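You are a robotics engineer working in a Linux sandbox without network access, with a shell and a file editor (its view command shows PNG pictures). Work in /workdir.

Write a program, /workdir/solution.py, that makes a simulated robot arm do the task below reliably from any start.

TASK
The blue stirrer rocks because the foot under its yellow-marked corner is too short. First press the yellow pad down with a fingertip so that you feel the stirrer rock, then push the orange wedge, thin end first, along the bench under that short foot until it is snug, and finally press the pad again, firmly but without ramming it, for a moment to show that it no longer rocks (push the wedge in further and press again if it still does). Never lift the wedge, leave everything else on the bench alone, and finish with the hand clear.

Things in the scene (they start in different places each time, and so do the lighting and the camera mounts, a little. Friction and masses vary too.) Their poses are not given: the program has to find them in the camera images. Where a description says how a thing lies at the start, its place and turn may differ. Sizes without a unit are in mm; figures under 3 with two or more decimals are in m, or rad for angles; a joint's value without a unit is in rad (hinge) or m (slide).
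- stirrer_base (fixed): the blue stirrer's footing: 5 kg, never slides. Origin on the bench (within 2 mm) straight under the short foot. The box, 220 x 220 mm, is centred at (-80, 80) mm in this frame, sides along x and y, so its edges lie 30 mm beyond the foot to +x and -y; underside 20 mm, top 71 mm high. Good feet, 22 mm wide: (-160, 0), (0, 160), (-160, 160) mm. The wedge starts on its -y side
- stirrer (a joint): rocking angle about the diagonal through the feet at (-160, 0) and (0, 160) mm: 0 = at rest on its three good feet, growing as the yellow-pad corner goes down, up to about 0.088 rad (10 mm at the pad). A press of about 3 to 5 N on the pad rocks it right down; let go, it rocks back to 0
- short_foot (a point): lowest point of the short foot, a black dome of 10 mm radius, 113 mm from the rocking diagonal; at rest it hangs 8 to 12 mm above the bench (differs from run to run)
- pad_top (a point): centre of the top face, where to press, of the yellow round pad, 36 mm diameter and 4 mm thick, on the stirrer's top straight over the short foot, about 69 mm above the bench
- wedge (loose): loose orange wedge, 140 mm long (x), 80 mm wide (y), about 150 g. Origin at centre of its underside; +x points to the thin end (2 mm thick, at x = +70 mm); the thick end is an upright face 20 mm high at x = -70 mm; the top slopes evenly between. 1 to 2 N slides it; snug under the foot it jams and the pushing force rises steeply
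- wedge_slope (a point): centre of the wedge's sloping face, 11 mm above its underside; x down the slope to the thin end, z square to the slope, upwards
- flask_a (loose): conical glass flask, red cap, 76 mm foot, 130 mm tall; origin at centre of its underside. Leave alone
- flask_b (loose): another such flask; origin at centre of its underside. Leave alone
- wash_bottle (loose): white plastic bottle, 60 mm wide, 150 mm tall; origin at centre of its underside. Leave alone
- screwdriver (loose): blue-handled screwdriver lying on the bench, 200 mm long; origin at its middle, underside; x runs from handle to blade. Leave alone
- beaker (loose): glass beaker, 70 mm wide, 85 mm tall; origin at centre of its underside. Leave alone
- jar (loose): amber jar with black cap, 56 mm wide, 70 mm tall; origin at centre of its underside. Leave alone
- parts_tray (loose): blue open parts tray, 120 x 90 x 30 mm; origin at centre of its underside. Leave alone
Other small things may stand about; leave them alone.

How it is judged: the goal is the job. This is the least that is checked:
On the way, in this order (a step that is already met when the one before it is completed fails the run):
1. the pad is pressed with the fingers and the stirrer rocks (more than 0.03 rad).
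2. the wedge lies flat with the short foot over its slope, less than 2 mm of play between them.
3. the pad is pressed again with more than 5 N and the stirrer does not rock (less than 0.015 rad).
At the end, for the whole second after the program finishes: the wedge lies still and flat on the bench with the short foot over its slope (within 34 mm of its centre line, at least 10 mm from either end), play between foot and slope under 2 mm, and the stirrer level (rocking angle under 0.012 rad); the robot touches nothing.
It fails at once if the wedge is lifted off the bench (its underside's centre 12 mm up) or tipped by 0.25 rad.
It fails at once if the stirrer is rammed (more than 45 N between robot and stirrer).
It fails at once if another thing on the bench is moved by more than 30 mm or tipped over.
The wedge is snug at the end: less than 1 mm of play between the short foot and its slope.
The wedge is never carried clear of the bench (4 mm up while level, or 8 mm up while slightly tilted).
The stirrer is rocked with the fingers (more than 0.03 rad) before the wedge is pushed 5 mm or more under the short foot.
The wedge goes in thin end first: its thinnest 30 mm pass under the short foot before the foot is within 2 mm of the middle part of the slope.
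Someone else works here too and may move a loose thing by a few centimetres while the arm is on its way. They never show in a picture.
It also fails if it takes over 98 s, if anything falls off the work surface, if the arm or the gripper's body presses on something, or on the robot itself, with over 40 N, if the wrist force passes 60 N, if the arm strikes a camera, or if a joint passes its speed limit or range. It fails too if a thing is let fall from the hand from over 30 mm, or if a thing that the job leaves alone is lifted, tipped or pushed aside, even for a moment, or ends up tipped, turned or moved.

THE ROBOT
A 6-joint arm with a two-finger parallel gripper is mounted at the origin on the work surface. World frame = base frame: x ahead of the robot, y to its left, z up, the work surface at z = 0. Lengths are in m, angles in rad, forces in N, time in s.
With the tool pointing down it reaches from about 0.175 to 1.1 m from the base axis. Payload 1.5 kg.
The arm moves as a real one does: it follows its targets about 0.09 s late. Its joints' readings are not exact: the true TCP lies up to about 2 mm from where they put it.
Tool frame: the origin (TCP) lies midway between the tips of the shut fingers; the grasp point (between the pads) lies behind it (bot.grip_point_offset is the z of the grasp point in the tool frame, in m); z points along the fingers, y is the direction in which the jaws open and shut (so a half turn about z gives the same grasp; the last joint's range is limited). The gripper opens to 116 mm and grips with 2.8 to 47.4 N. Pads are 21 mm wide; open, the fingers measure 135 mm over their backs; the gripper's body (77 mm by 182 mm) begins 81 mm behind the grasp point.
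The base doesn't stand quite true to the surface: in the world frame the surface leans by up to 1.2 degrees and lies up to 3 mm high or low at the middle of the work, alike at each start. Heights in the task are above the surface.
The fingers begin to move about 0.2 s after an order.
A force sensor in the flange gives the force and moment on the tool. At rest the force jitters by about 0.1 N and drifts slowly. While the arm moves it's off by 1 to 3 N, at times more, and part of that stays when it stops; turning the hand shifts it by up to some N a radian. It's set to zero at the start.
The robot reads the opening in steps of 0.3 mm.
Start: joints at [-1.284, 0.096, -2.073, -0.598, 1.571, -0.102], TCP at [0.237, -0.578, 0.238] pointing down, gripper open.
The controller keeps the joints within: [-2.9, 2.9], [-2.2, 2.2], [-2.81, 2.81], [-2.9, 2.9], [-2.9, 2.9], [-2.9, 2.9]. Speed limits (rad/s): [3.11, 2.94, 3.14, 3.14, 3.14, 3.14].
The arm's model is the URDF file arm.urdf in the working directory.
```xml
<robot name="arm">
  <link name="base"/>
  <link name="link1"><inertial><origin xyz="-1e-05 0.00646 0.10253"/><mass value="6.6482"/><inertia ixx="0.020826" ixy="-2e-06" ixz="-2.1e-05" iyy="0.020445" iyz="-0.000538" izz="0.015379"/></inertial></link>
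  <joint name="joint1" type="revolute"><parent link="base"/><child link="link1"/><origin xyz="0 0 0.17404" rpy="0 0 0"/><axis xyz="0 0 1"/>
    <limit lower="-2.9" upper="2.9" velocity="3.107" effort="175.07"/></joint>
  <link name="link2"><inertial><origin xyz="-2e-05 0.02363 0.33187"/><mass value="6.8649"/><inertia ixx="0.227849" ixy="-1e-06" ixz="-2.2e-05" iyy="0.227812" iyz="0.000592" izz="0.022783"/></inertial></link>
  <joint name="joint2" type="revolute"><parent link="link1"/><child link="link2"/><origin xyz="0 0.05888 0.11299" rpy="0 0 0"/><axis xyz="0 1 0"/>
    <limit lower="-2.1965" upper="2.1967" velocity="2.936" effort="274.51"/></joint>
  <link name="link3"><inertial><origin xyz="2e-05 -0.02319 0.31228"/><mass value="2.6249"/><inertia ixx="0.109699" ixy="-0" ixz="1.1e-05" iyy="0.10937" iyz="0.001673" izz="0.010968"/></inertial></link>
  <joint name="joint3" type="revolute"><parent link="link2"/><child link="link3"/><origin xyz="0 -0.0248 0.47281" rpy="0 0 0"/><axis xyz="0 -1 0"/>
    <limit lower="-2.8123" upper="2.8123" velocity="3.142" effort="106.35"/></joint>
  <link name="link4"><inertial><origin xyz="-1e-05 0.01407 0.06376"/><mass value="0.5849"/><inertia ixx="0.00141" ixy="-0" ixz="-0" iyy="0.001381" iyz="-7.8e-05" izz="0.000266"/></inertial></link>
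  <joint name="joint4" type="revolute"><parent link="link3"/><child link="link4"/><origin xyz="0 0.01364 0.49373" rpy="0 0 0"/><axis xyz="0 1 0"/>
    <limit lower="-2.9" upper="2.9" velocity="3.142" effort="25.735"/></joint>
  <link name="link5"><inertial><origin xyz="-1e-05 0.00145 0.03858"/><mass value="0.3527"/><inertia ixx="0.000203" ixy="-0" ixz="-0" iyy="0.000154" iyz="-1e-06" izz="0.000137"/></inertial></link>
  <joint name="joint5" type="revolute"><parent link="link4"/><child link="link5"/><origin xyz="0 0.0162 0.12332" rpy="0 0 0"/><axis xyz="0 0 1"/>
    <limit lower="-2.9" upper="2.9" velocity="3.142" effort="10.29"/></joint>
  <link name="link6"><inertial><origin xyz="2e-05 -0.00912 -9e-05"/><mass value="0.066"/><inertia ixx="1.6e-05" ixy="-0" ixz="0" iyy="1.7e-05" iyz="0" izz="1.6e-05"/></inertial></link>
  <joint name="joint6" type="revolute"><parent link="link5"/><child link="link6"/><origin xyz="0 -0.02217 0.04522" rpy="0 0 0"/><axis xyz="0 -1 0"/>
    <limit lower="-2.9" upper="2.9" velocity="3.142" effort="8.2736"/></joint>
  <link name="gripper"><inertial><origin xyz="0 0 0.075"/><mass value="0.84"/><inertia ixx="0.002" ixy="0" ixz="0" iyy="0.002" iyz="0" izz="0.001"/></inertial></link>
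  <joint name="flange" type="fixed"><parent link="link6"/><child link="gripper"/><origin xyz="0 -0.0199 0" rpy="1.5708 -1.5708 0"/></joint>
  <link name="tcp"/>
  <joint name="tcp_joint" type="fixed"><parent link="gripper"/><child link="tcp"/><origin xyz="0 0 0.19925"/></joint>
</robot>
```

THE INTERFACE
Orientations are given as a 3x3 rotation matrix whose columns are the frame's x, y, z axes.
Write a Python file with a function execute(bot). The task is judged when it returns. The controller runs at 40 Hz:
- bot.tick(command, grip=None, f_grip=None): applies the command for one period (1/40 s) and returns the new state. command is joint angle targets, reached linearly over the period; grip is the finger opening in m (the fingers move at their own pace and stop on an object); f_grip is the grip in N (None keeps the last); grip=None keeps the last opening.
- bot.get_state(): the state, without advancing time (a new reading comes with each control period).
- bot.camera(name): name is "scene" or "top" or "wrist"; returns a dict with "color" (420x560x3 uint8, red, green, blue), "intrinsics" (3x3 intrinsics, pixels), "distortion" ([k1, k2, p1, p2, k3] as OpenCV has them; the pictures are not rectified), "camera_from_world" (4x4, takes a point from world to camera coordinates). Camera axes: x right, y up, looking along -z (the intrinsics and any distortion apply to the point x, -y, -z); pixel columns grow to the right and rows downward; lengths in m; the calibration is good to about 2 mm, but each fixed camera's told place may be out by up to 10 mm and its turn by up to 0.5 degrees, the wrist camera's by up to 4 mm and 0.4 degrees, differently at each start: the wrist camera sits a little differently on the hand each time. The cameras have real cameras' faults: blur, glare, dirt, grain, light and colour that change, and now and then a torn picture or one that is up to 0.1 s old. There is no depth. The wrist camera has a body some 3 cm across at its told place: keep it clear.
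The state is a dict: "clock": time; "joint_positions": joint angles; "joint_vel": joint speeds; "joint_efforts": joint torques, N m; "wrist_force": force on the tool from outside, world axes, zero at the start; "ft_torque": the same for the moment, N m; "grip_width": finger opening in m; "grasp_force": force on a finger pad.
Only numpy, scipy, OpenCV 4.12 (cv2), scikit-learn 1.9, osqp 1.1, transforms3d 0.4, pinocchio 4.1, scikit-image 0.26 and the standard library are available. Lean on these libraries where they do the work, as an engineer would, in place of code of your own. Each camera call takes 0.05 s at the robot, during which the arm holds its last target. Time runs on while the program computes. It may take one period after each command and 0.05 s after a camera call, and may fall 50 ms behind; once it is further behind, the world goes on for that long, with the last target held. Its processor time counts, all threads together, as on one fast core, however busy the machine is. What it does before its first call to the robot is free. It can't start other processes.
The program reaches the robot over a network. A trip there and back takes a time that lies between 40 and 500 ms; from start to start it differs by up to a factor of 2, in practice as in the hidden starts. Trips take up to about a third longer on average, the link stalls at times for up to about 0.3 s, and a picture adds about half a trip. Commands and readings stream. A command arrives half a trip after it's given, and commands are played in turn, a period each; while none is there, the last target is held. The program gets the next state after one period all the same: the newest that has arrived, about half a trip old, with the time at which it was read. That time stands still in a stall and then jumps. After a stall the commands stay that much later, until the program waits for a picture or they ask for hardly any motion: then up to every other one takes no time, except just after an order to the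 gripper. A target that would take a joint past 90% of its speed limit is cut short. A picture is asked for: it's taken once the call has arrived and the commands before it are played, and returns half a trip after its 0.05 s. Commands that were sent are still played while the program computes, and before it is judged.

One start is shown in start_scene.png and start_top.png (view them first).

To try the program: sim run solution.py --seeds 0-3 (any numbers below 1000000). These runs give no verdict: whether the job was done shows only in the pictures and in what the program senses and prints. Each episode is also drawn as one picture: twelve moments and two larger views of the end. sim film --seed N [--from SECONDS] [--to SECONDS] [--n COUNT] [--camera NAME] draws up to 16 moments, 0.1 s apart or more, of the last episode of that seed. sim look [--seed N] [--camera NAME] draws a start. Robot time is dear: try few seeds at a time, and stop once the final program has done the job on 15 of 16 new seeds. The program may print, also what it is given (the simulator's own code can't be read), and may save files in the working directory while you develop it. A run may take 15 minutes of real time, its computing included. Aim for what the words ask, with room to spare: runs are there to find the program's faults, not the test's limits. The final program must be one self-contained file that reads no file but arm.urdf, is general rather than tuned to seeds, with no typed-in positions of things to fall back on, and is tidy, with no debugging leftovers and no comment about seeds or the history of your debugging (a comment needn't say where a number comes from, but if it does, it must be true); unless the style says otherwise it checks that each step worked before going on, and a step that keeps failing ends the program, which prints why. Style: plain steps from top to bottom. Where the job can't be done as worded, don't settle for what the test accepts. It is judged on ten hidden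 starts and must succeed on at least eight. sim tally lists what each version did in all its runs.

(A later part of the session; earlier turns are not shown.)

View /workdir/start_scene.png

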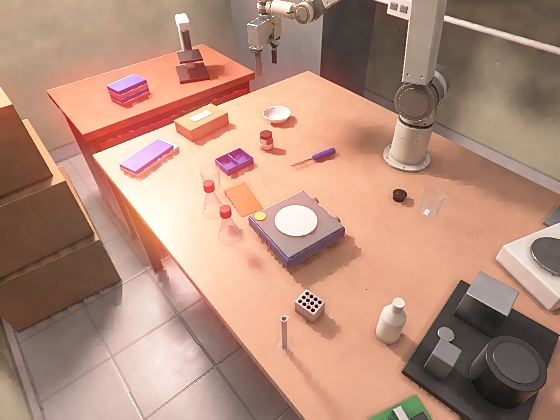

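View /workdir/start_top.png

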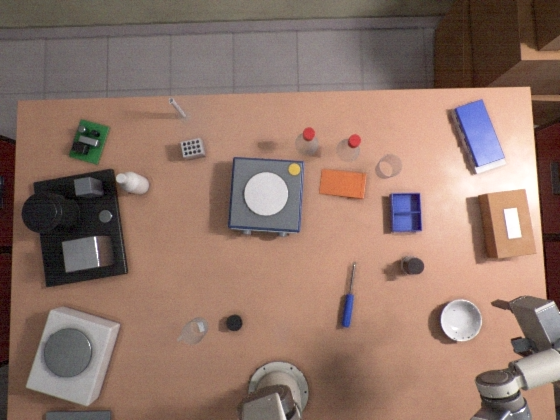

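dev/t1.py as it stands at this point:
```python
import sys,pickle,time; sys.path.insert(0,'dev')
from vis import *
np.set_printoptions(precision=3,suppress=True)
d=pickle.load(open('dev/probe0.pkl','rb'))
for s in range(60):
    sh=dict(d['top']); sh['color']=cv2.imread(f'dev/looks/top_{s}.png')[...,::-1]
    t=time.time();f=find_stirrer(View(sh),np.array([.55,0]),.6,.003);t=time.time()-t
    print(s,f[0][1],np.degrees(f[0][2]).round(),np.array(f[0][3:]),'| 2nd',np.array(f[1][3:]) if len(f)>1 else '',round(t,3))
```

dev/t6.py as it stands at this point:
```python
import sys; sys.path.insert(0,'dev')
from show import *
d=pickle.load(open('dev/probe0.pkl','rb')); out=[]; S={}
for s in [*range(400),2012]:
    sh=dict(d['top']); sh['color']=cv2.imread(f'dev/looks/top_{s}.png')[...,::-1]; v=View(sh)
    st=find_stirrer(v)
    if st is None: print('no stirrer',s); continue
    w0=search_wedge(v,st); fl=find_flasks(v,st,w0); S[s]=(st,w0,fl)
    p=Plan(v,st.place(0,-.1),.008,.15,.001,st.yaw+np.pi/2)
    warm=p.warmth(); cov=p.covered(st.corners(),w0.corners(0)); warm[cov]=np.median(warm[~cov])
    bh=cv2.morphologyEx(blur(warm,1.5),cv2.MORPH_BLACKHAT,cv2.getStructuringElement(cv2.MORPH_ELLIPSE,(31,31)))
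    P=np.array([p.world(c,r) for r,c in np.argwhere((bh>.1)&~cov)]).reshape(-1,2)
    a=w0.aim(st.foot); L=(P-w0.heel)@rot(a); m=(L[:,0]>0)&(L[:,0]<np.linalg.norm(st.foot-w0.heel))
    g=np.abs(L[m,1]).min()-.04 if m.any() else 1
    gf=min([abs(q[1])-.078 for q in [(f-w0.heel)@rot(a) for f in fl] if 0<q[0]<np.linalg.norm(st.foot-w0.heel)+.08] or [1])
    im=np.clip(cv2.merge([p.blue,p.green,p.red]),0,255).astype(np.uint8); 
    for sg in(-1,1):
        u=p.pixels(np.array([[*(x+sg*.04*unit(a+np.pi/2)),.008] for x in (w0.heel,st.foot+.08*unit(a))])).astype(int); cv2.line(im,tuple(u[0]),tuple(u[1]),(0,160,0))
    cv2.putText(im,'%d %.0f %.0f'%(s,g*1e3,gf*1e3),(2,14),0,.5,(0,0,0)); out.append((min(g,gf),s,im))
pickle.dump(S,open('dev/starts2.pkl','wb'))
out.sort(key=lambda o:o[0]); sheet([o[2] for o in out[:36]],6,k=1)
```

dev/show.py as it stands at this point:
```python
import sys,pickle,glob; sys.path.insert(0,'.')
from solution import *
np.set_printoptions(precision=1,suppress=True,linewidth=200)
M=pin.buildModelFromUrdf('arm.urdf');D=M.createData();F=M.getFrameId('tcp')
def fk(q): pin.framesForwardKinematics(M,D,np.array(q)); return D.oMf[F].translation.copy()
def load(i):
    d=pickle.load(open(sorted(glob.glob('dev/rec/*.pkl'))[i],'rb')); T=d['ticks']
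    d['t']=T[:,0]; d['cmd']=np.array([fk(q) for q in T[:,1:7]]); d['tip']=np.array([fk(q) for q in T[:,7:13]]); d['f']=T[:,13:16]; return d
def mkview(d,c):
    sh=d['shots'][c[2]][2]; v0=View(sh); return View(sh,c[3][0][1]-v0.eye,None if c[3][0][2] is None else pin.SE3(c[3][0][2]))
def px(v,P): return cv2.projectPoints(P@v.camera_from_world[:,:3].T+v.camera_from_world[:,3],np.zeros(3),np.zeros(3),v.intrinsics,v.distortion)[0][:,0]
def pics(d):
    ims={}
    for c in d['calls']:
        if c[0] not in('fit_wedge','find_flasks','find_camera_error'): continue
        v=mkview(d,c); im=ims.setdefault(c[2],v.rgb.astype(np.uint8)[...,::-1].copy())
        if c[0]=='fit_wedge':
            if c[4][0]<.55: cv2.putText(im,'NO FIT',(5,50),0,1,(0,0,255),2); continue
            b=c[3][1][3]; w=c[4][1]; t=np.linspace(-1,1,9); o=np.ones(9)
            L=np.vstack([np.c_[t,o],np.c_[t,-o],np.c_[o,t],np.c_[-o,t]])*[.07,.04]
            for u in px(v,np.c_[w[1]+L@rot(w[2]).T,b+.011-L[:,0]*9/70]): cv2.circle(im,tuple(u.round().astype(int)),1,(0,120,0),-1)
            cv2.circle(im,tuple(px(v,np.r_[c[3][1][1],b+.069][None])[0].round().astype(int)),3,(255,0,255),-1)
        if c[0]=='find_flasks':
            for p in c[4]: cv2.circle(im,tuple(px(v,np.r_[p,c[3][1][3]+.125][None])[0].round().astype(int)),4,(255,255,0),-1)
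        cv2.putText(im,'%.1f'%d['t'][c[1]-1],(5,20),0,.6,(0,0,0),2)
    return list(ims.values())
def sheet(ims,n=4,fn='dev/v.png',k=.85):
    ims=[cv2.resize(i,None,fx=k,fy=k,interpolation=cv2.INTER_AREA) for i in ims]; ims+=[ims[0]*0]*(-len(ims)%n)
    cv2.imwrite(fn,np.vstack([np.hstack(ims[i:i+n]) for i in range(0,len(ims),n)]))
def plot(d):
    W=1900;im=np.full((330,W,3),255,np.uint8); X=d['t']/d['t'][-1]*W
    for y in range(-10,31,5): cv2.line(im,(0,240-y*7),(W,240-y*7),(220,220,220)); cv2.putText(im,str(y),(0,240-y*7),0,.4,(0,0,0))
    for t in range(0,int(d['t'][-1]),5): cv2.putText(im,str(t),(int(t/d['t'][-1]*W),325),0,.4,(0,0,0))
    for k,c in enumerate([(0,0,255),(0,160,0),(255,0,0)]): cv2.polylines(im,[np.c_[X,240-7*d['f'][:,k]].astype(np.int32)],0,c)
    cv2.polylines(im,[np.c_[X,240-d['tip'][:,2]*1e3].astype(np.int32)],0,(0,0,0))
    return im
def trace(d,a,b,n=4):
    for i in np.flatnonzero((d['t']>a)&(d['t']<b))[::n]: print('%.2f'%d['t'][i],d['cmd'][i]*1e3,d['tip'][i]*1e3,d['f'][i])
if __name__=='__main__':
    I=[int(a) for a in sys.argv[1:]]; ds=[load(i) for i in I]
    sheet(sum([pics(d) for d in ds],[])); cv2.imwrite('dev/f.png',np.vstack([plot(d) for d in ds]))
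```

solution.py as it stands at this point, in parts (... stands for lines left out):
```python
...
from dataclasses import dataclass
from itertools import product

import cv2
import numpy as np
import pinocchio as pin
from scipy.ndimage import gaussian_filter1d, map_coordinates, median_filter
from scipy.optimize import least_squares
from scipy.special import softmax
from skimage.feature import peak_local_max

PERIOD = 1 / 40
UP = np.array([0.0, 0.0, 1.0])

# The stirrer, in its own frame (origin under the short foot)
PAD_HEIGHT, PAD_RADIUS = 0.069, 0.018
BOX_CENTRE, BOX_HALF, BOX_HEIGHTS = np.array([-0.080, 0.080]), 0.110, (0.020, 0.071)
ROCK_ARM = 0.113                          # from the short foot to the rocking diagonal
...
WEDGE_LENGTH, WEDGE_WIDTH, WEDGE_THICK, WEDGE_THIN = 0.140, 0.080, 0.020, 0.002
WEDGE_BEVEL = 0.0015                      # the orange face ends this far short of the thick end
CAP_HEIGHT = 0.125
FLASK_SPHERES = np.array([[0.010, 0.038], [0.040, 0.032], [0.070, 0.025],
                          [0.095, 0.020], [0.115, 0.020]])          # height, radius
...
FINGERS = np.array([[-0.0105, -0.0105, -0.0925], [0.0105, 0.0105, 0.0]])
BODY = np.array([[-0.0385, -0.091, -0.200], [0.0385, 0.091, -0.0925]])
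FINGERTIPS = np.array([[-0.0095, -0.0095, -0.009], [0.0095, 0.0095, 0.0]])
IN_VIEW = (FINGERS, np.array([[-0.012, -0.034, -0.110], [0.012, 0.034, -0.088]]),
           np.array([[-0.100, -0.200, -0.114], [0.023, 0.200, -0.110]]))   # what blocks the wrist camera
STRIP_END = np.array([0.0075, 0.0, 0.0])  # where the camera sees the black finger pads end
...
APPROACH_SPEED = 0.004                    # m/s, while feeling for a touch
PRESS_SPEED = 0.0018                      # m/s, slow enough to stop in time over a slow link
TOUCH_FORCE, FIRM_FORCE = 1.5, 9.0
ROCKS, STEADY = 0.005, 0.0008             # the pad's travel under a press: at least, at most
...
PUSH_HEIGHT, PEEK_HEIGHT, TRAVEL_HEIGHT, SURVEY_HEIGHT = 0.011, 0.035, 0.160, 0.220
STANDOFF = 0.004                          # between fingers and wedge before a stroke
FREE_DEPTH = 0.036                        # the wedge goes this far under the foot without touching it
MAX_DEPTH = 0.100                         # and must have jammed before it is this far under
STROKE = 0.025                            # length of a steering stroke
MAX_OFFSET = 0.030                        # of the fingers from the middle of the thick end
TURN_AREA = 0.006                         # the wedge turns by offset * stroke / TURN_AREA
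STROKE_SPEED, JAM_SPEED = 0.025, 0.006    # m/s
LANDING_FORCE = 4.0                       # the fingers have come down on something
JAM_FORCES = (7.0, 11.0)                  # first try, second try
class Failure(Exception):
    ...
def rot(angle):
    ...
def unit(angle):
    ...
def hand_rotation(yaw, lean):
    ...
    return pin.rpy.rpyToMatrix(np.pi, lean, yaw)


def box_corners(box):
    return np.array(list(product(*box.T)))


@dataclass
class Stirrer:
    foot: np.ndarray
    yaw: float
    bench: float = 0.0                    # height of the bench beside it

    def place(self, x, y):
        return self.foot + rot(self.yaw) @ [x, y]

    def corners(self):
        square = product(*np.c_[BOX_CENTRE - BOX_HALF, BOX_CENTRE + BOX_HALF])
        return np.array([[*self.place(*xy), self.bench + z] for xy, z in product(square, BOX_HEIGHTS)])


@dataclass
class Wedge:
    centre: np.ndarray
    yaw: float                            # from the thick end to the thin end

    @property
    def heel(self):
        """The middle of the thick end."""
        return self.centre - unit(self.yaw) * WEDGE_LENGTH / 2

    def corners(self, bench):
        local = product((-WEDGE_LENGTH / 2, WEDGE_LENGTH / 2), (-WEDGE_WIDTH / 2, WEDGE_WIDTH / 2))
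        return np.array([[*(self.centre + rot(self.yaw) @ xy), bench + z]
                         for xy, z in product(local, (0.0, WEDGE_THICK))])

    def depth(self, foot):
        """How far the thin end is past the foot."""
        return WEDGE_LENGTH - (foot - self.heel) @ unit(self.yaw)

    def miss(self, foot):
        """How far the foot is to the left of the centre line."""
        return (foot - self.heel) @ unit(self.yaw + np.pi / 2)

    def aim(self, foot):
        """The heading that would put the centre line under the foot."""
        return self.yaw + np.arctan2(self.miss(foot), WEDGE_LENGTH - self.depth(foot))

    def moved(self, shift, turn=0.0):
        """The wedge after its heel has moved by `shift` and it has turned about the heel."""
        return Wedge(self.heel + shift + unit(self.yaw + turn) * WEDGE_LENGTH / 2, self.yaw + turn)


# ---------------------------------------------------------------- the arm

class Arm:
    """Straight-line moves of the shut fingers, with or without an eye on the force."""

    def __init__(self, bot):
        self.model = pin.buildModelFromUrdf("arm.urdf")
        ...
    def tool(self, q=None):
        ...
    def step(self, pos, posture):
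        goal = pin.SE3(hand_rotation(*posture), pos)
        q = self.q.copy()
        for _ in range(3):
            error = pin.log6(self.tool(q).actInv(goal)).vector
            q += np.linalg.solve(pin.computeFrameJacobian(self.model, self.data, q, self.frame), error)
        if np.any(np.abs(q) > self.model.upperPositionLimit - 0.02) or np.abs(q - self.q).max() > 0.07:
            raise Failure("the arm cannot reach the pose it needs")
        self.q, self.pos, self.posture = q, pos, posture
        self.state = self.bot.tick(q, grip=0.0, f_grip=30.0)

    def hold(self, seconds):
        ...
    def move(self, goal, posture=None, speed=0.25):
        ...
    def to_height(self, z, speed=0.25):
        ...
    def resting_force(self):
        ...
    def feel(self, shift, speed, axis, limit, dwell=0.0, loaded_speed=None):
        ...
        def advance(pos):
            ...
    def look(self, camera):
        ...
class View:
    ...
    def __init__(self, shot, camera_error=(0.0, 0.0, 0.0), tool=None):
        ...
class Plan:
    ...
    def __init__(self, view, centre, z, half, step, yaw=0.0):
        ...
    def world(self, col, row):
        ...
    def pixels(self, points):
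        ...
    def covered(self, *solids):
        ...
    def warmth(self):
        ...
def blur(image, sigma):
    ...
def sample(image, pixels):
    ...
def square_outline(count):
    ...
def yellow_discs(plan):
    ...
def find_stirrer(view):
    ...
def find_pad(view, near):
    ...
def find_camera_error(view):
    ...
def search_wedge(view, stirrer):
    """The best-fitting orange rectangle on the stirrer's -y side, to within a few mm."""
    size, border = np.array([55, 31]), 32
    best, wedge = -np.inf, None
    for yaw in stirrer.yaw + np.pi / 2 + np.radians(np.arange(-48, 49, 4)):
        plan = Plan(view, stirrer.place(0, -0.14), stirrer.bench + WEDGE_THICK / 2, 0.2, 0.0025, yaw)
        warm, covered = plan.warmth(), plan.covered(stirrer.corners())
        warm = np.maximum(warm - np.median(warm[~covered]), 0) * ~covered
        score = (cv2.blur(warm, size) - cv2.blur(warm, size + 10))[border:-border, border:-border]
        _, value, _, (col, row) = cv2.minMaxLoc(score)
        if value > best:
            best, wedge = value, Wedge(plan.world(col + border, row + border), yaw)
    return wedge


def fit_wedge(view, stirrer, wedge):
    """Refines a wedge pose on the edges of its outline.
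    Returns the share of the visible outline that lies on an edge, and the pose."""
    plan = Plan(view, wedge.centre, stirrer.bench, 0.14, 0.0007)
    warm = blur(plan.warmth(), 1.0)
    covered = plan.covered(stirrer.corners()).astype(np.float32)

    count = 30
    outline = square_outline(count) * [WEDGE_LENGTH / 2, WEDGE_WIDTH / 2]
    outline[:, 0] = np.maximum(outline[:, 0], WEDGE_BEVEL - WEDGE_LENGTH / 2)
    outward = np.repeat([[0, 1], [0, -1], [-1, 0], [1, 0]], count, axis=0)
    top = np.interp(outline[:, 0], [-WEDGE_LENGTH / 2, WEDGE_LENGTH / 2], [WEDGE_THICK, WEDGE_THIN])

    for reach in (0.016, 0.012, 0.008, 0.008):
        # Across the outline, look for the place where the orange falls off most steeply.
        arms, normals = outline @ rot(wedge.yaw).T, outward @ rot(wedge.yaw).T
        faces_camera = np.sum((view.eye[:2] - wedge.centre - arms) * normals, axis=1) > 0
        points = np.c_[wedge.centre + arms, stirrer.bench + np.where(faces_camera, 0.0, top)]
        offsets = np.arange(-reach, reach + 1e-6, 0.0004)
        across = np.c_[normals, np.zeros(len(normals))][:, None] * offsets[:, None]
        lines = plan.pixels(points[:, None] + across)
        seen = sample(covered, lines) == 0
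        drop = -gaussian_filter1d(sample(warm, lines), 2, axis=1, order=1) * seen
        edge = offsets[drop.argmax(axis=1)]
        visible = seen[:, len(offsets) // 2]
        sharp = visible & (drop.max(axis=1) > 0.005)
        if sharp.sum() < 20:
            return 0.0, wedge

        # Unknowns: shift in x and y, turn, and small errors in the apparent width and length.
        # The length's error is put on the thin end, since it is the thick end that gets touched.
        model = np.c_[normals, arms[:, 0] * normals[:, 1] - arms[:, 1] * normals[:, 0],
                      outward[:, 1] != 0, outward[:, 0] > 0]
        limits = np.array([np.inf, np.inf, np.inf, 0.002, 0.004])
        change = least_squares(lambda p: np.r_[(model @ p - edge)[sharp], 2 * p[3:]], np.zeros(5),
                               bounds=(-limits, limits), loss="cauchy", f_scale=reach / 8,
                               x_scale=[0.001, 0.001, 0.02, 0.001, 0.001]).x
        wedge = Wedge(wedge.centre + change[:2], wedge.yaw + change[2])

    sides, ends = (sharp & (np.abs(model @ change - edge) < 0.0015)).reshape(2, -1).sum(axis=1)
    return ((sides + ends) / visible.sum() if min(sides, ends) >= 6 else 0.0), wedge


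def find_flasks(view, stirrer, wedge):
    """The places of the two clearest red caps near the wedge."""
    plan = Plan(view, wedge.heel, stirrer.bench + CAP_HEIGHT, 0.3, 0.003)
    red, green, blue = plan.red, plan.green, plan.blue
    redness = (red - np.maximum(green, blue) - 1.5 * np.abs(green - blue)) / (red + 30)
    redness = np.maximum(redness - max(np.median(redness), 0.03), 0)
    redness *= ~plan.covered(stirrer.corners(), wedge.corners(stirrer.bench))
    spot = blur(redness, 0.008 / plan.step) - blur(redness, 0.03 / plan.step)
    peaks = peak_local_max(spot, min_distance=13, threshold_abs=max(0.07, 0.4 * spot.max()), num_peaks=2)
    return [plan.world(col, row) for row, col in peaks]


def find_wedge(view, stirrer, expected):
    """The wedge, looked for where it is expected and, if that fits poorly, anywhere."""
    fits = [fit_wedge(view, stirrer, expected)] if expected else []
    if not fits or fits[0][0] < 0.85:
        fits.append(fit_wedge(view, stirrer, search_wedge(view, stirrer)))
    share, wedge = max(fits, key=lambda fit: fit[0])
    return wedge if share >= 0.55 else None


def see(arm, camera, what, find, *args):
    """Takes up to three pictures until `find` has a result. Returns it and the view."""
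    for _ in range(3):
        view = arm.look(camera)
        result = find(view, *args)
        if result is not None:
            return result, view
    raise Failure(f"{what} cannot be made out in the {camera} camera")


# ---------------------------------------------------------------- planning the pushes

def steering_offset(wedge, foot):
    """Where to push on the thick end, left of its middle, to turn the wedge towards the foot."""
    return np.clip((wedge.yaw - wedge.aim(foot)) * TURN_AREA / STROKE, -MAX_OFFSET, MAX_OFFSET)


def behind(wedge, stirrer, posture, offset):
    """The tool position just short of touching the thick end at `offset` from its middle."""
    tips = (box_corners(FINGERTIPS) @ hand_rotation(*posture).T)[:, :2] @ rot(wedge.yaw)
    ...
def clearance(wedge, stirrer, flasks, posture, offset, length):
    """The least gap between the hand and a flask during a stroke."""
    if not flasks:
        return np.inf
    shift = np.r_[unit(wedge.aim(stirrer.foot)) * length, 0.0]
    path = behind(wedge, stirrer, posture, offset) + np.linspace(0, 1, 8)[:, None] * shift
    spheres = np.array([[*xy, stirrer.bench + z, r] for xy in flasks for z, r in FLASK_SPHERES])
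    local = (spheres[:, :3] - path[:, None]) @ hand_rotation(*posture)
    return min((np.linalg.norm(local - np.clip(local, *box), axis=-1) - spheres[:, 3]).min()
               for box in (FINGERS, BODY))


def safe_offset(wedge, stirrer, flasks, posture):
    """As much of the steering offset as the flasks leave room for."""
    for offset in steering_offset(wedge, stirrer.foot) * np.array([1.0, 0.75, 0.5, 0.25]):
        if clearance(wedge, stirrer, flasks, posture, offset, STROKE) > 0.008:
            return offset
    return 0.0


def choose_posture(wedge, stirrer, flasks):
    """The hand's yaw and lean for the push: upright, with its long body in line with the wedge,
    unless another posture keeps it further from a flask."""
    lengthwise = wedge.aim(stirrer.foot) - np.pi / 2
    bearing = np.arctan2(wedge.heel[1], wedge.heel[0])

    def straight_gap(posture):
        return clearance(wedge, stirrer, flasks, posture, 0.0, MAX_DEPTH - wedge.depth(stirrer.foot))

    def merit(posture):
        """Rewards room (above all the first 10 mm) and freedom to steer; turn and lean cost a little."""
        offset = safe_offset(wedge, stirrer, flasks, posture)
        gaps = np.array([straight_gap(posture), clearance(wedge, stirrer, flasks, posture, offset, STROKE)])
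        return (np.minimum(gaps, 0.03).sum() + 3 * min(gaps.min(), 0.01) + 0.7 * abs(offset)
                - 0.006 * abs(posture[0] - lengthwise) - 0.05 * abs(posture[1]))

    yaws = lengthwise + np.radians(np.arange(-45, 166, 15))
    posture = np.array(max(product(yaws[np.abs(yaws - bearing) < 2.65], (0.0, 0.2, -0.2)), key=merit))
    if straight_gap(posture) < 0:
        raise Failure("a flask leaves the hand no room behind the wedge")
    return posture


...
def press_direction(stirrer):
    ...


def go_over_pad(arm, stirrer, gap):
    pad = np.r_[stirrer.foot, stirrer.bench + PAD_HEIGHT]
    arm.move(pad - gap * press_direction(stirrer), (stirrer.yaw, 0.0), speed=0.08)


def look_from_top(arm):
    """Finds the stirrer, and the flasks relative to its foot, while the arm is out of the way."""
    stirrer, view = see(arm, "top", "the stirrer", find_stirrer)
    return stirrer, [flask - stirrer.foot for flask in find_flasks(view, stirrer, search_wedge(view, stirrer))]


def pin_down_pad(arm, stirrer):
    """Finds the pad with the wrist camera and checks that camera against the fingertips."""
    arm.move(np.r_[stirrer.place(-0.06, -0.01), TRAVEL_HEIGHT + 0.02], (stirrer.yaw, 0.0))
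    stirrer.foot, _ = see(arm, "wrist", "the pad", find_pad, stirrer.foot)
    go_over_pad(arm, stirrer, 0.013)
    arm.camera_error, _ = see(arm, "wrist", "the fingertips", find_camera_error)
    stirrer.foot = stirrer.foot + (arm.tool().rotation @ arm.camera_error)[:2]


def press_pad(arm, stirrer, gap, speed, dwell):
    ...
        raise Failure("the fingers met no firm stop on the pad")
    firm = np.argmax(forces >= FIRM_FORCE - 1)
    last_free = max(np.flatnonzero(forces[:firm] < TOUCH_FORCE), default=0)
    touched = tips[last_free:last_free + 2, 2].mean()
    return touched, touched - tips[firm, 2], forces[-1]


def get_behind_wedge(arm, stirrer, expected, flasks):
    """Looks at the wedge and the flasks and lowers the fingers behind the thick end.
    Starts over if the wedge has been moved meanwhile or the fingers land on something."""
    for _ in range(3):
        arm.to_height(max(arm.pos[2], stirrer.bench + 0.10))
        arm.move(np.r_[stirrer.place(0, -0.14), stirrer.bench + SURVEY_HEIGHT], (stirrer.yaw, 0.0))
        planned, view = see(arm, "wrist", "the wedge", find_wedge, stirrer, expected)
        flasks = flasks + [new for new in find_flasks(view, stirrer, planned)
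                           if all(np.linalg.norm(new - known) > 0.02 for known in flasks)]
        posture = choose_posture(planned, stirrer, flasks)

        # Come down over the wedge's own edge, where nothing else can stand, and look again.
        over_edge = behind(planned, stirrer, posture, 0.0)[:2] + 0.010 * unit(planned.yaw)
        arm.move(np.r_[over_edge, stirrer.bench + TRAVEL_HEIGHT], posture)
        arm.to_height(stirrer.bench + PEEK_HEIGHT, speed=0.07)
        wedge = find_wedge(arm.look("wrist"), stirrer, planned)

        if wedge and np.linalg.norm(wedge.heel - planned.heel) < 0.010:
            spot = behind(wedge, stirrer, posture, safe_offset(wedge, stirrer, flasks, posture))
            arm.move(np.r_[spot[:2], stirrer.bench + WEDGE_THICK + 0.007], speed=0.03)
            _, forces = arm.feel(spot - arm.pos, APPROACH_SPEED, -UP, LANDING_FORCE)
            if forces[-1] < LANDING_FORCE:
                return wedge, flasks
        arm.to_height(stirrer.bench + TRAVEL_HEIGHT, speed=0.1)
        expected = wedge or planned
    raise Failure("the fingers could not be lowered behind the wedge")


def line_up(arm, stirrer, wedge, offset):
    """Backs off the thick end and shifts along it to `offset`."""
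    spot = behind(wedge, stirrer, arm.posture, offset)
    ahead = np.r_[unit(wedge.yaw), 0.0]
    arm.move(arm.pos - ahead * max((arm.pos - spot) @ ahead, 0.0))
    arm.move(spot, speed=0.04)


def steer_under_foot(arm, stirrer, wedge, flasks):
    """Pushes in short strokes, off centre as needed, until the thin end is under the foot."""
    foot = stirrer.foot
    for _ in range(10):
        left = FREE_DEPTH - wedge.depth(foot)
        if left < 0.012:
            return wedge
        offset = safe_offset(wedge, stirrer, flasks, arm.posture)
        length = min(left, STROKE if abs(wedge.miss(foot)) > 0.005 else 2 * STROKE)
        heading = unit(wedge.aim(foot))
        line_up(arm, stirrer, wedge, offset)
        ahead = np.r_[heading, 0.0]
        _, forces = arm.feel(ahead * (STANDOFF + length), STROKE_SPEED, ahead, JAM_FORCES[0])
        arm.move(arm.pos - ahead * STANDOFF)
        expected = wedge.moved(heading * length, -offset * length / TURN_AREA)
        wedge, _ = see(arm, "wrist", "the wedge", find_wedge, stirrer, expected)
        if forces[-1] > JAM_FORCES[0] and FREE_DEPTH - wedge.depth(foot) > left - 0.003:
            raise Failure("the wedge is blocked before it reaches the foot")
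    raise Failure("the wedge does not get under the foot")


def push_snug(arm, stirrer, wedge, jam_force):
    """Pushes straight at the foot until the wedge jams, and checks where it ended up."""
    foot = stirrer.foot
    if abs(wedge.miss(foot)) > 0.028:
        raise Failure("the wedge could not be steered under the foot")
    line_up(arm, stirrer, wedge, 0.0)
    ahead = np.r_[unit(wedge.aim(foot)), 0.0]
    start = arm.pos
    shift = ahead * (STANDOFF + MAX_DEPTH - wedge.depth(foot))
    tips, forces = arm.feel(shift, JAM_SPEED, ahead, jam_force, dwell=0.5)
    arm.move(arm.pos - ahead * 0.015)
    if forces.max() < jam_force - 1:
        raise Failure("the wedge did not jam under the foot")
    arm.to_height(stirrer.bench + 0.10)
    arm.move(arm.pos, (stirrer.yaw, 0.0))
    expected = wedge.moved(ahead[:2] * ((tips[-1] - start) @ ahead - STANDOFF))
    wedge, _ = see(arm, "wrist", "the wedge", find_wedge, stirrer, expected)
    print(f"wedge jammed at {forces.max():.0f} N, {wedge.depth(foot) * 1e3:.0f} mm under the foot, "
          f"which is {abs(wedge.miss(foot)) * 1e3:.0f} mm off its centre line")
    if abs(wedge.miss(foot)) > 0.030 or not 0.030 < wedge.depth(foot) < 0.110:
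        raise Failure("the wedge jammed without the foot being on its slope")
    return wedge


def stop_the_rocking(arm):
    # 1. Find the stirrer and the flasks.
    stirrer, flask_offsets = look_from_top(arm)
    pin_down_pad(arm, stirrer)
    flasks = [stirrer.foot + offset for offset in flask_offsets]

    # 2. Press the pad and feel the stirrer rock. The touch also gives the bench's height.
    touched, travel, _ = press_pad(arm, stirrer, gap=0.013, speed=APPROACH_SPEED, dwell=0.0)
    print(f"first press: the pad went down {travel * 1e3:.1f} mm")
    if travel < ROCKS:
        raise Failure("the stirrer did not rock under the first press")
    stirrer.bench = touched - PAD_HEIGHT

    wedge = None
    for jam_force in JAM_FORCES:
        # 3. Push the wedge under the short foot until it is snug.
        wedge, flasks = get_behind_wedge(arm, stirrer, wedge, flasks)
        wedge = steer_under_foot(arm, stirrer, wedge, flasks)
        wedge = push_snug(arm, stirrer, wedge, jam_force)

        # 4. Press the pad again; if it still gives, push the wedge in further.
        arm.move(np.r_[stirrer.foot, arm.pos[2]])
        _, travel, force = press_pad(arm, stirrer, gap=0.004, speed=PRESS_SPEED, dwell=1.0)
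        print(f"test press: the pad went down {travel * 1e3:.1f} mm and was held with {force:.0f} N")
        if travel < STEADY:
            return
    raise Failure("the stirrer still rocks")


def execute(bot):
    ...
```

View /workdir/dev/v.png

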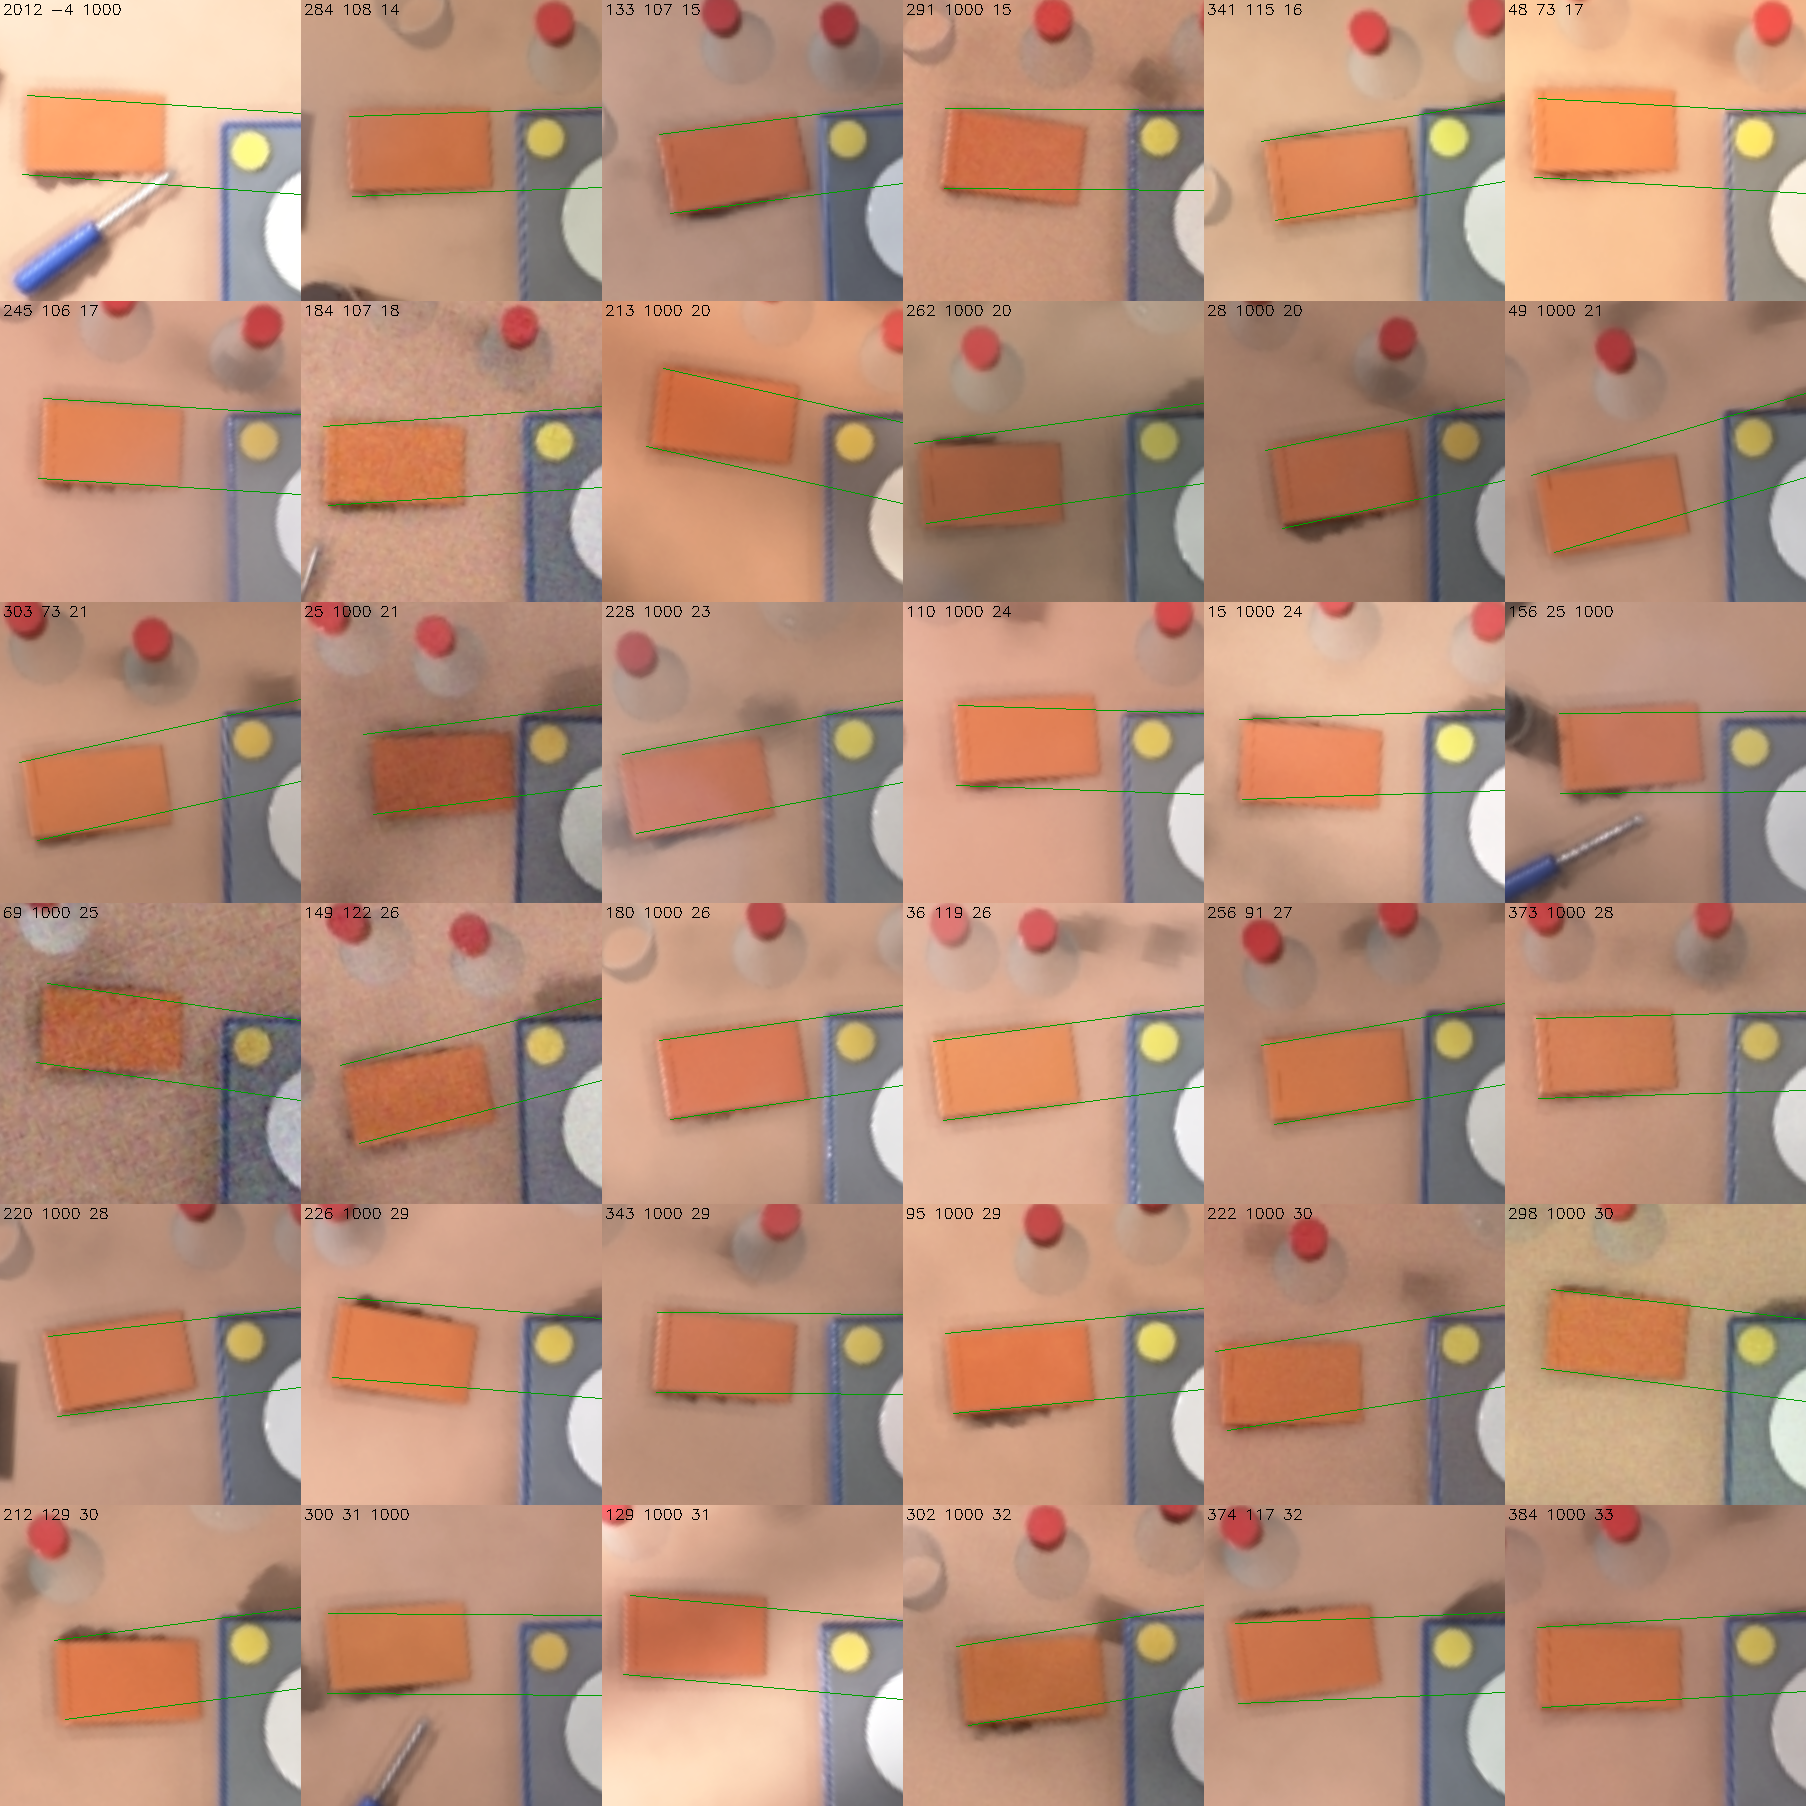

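```bash
cd /workdir; cp solution.py dev/v11.py; python3 - <<'E'
s=open('solution.py').read()
def rep(a,b,n=1):
    global s
    assert s.count(a)==n,(a,s.count(a))
    s=s.replace(a,b)
# fit with hidden ends
rep('if sharp.sum() < 20:','if sharp.sum() < 12:')
rep('''        # The length's error is put on the thin end, since it is the thick end that gets touched.
''','''        # The length's error is put on the thin end, since it is the thick end that gets touched.
        # A weak pull towards no change holds whatever the visible edges leave open.
''')
rep('''        change = least_squares(lambda p: np.r_[(model @ p - edge)[sharp], 2 * p[3:]], np.zeros(5),''',
'''        pull = np.array([0.3, 0.3, 0.0, 2.0, 2.0])
        change = least_squares(lambda p: np.r_[(model @ p - edge)[sharp], pull * p], np.zeros(5),''')
rep('''    sides, ends = (sharp & (np.abs(model @ change - edge) < 0.0015)).reshape(2, -1).sum(axis=1)
    return ((sides + ends) / visible.sum() if min(sides, ends) >= 6 else 0.0), wedge
''','''    sides, ends = (sharp & (np.abs(model @ change - edge) < 0.0015)).reshape(2, -1).sum(axis=1)
    if sides < 6 or ends < min(6, visible[2 * count:].sum() // 3):
        return 0.0, wedge
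    return (sides + ends) / visible.sum(), wedge
''')
rep('''    if not fits or fits[0][0] < 0.85:''','''    if not fits or fits[0][0] < 0.75:''')
# lane clutter
rep('''def find_wedge(''','''def find_clutter(view, stirrer, wedge):
    """Points on slim grey or blue things, such as the screwdriver, that lie near the wedge's lane."""
    plan = Plan(view, stirrer.place(0, -0.1), stirrer.bench + 0.008, 0.15, 0.001)
    warm, covered = plan.warmth(), plan.covered(stirrer.corners(), wedge.corners(stirrer.bench))
    warm[covered] = np.median(warm[~covered])
    disc = cv2.getStructuringElement(cv2.MORPH_ELLIPSE, (31, 31))
    slim = (cv2.morphologyEx(blur(warm, 1.5), cv2.MORPH_BLACKHAT, disc) > 0.09) & ~covered
    rows, cols = np.nonzero(remove_small_objects(slim, max_size=150))
    return plan.origin + np.c_[cols, rows] @ plan.axes.T


def find_wedge(''')
rep('from skimage.feature import peak_local_max\n','from skimage.feature import peak_local_max\nfrom skimage.morphology import remove_small_objects\n')
rep('''    bench: float = 0.0                    # height of the bench beside it
''','''    bench: float = 0.0                    # height of the bench beside it
    aside: float = 0.0                    # the wedge is aimed this far to +x of the foot

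    @property
    def target(self):
        return self.place(self.aside, 0)
''')
rep('''    def depth(self, foot):
        """How far the thin end is past the foot."""
        return WEDGE_LENGTH - (foot - self.heel) @ unit(self.yaw)

    def miss(self, foot):
        """How far the foot is to the left of the centre line."""
        return (foot - self.heel) @ unit(self.yaw + np.pi / 2)

    def aim(self, foot):
        """The heading that would put the centre line under the foot."""
        return self.yaw + np.arctan2(self.miss(foot), WEDGE_LENGTH - self.depth(foot))
''','''    def depth(self, point):
        """How far the thin end is past the point."""
        return WEDGE_LENGTH - (point - self.heel) @ unit(self.yaw)

    def miss(self, point):
        """How far the point is to the left of the centre line."""
        return (point - self.heel) @ unit(self.yaw + np.pi / 2)

    def aim(self, point):
        """The heading that would take the centre line through the point."""
        return self.yaw + np.arctan2(self.miss(point), WEDGE_LENGTH - self.depth(point))
''')
rep('''def steering_offset(wedge, foot):
    """Where to push on the thick end, left of its middle, to turn the wedge towards the foot."""
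    return np.clip((wedge.yaw - wedge.aim(foot)) *''','''def choose_aside(wedge, stirrer, clutter):
    """How far beside the foot to aim the wedge so that it slides past what lies by its lane."""
    def gap(aside):
        target = stirrer.place(aside, 0)
        along, across = ((clutter - wedge.heel) @ rot(wedge.aim(target))).T
        passed = (along > 0) & (along < np.linalg.norm(target - wedge.heel))
        return np.abs(across[passed]).min(initial=np.inf) - WEDGE_WIDTH / 2

    aside = max(np.linspace(-0.022, 0.022, 9), key=lambda a: min(gap(a), 0.012) - 0.1 * abs(a))
    if gap(aside) < 0:
        raise Failure("something lies between the wedge and the foot")
    return aside


def steering_offset(wedge, target):
    """Where to push on the thick end, left of its middle, to turn the wedge towards the target."""
    return np.clip((wedge.yaw - wedge.aim(target)) *''')
rep('wedge.aim(stirrer.foot)','wedge.aim(stirrer.target)',2)
rep('steering_offset(wedge, stirrer.foot)','steering_offset(wedge, stirrer.target)')
rep('wedge.aim(foot)','wedge.aim(stirrer.target)',2)
rep('abs(wedge.miss(foot)) > 0.005','abs(wedge.miss(stirrer.target)) > 0.005')
# posture preference
rep('''        """Rewards room (above all the first 10 mm) and freedom to steer; turn and lean cost a little."""
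''','''        """Rewards room (above all the first 10 mm) and freedom to steer. Turn and lean cost a little,
        and more so a turn that puts the camera behind the fingers, where it sees less of the wedge."""
        turn = posture[0] - lengthwise
''')
rep('0.006 * abs(posture[0] - lengthwise)','max(0.006 * turn, -0.02 * turn)')
a=s.index('def look_from_top'); b=s.index('def pin_down_pad')
s=s[:a]+'''def look_from_top(arm):
    """Finds the stirrer, the flasks and the clutter while the arm is out of the way."""
    stirrer, view = see(arm, "top", "the stirrer", find_stirrer)
    wedge = search_wedge(view, stirrer)
    return stirrer, find_flasks(view, stirrer, wedge), find_clutter(view, stirrer, wedge)


'''+s[b:]
rep('''    # 1. Find the stirrer and the flasks.
    stirrer, flask_offsets = look_from_top(arm)
    pin_down_pad(arm, stirrer)
    flasks = [stirrer.foot + offset for offset in flask_offsets]
''','''    # 1. Find the stirrer and what stands near it. The close look at the pad corrects the top view.
    stirrer, flasks, clutter = look_from_top(arm)
    rough_foot = stirrer.foot
    pin_down_pad(arm, stirrer)
    correction = stirrer.foot - rough_foot
    obstacles = Obstacles([flask + correction for flask in flasks], clutter + correction)
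''')
rep('''# ---------------------------------------------------------------- the arm''','''@dataclass
class Obstacles:
    flasks: list                          # their places; tall enough to meet the gripper's body
    clutter: np.ndarray                   # points on low things that the wedge could sweep along


# ---------------------------------------------------------------- the arm''')
rep('def get_behind_wedge(arm, stirrer, expected, flasks):','def get_behind_wedge(arm, stirrer, obstacles, expected):')
rep('''    for _ in range(3):
        arm.to_height(max(''','''    flasks = obstacles.flasks
    for _ in range(3):
        arm.to_height(max(''')
rep('''        flasks = flasks + [new for new in find_flasks(view, stirrer, planned)
                           if all(np.linalg.norm(new - known) > 0.02 for known in flasks)]
''','''        flasks.extend([new for new in find_flasks(view, stirrer, planned)
                       if all(np.linalg.norm(new - known) > 0.02 for known in flasks)])
        if planned.depth(stirrer.foot) < 0:
            stirrer.aside = choose_aside(planned, stirrer, obstacles.clutter)
''')
rep('return wedge, flasks','return wedge')
rep('def steer_under_foot(arm, stirrer, wedge, flasks):','def steer_under_foot(arm, stirrer, obstacles, wedge):')
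rep('safe_offset(wedge, stirrer, flasks, arm.posture)','safe_offset(wedge, stirrer, obstacles.flasks, arm.posture)')
rep('''        expected = wedge.moved(heading * length, -offset * length / TURN_AREA)
        wedge, _ = see(arm, "wrist", "the wedge", find_wedge, stirrer, expected)
''','''        expected = wedge.moved(heading * length, -offset * length / TURN_AREA)
        try:
            wedge, _ = see(arm, "wrist", "the wedge", find_wedge, stirrer, expected)
        except Failure:
            # The hand may be hiding it: look again from above.
            wedge = get_behind_wedge(arm, stirrer, obstacles, expected)
''')
rep('''        wedge, flasks = get_behind_wedge(arm, stirrer, wedge, flasks)
        wedge = steer_under_foot(arm, stirrer, wedge, flasks)
''','''        wedge = get_behind_wedge(arm, stirrer, obstacles, wedge)
        wedge = steer_under_foot(arm, stirrer, obstacles, wedge)
''')
rep('"""Pushes straight at the foot until','"""Pushes straight on until')
open('solution.py','w').write(s)
E
cat > dev/t7.py <<'E'
import sys,time; sys.path.insert(0,'dev')
from show import *
d=pickle.load(open('dev/probe0.pkl','rb')); S=pickle.load(open('dev/starts2.pkl','rb')); neg=0
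for s,(st,w,fl) in S.items():
    sh=dict(d['top']); sh['color']=cv2.imread(f'dev/looks/top_{s}.png')[...,::-1]; v=View(sh)
    st=Stirrer(st.foot,st.yaw); t=time.process_time(); c=find_clutter(v,st,w); t=time.process_time()-t
    try:
        st.aside=choose_aside(w,st,c)
        if abs(st.aside)>1e-6: print(s,'aside',st.aside,len(c),t)
        p=choose_posture(w,st,fl); tr=np.degrees(p[0]-w.aim(st.target))+90; g=clearance(w,st,fl,p,0,.12)
        if tr<-20 or g<.008: print(s,'turn %.0f lean %.1f gap %.0f off %.0f/%.0f'%(tr,p[1],g*1e3,safe_offset(w,st,fl,p)*1e3,steering_offset(w,st.target)*1e3))
    except Failure as e: print(s,e)
# recorded wrist pictures
rng=np.random.default_rng(0); n=bad=none=false=0
for i in range(len(glob.glob('dev/rec/*.pkl'))):
    if i==5: continue
    d=load(i); last=None
    for c in d['calls']:
        if c[0]!='fit_wedge' or c[2]==last: continue
        last=c[2]; v=mkview(d,c); st=Stirrer(*c[3][1][1:]); e=Wedge(*c[3][2][1:]); r=find_wedge(v,st,e); n+=1
        if r is None: none+=1; print('none',i,d['t'][c[1]-1]); continue
        if np.linalg.norm(r.heel-e.heel)>.006 and v.eye[2]<.35: print('jump',i,d['t'][c[1]-1],(r.heel-e.heel)*1e3)
        if i==len(glob.glob('dev/rec/*.pkl'))-1: print(fit_wedge(v,st,e)[0],(r.heel-e.heel)*1e3,np.degrees(r.yaw-e.yaw),r.miss(st.foot))
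        for k in range(2):
            x=find_wedge(v,st,r.moved(unit(rng.uniform(0,7))*rng.uniform(.02,.05),rng.uniform(-.2,.2)))
            if x is not None and (np.linalg.norm(x.heel-r.heel)>.006 or abs(x.yaw-r.yaw)>.06): false+=1; print('  false',i,d['t'][c[1]-1],round(r.depth(st.foot)*1e3),rot(-r.yaw)@(x.heel-r.heel)*1e3,round(np.degrees(x.yaw-r.yaw)))
print(n,none,false)
E
python3 dev/t7.py
```

```text
69 turn -45 lean -0.2 gap 20 off -13/-17
86 turn -45 lean 0.0 gap 51 off -24/-24
97 turn 15 lean 0.0 gap 5 off -11/-23
120 turn 75 lean 0.2 gap 3 off 0/-8
137 turn 90 lean 0.2 gap 5 off 0/8
143 turn -30 lean 0.0 gap 63 off -30/-30
203 turn -45 lean -0.2 gap 30 off -30/-30
212 turn -45 lean -0.2 gap 11 off 30/30
226 turn -30 lean -0.2 gap 28 off 30/30
228 turn -30 lean -0.2 gap 16 off 11/11
231 turn -30 lean 0.0 gap 33 off 3/3
252 turn -45 lean -0.2 gap 14 off -3/-3
273 turn -30 lean 0.0 gap 51 off -23/-23
367 turn -30 lean -0.2 gap 26 off -5/-5
374 turn -30 lean -0.2 gap 16 off -12/-24
394 turn -45 lean 0.0 gap 30 off -6/-6
396 turn -45 lean -0.2 gap 38 off -8/-8
2012 aside 0.022 1926 0.025485165000002752
  false 7 39.4917 11 [10.9  0.3] 0
jump 15 28.9083 [-36.6   1.8]
0.925 [-6.1  0.8] -1.9701063587522722 0.03193916809829541
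0.8666666666666667 [1.8 2.3] 0.9917529592727935 0.03035999106507926
0.9 [-0.  -3.2] -3.2291896839639227 0.012210049009994183
0.95 [-0.2 -2.6] -3.297747130127645 0.012447403275363297
0.95 [-0.1 -2.7] -3.125416825654935 0.01192583840696966
106 0 1
```

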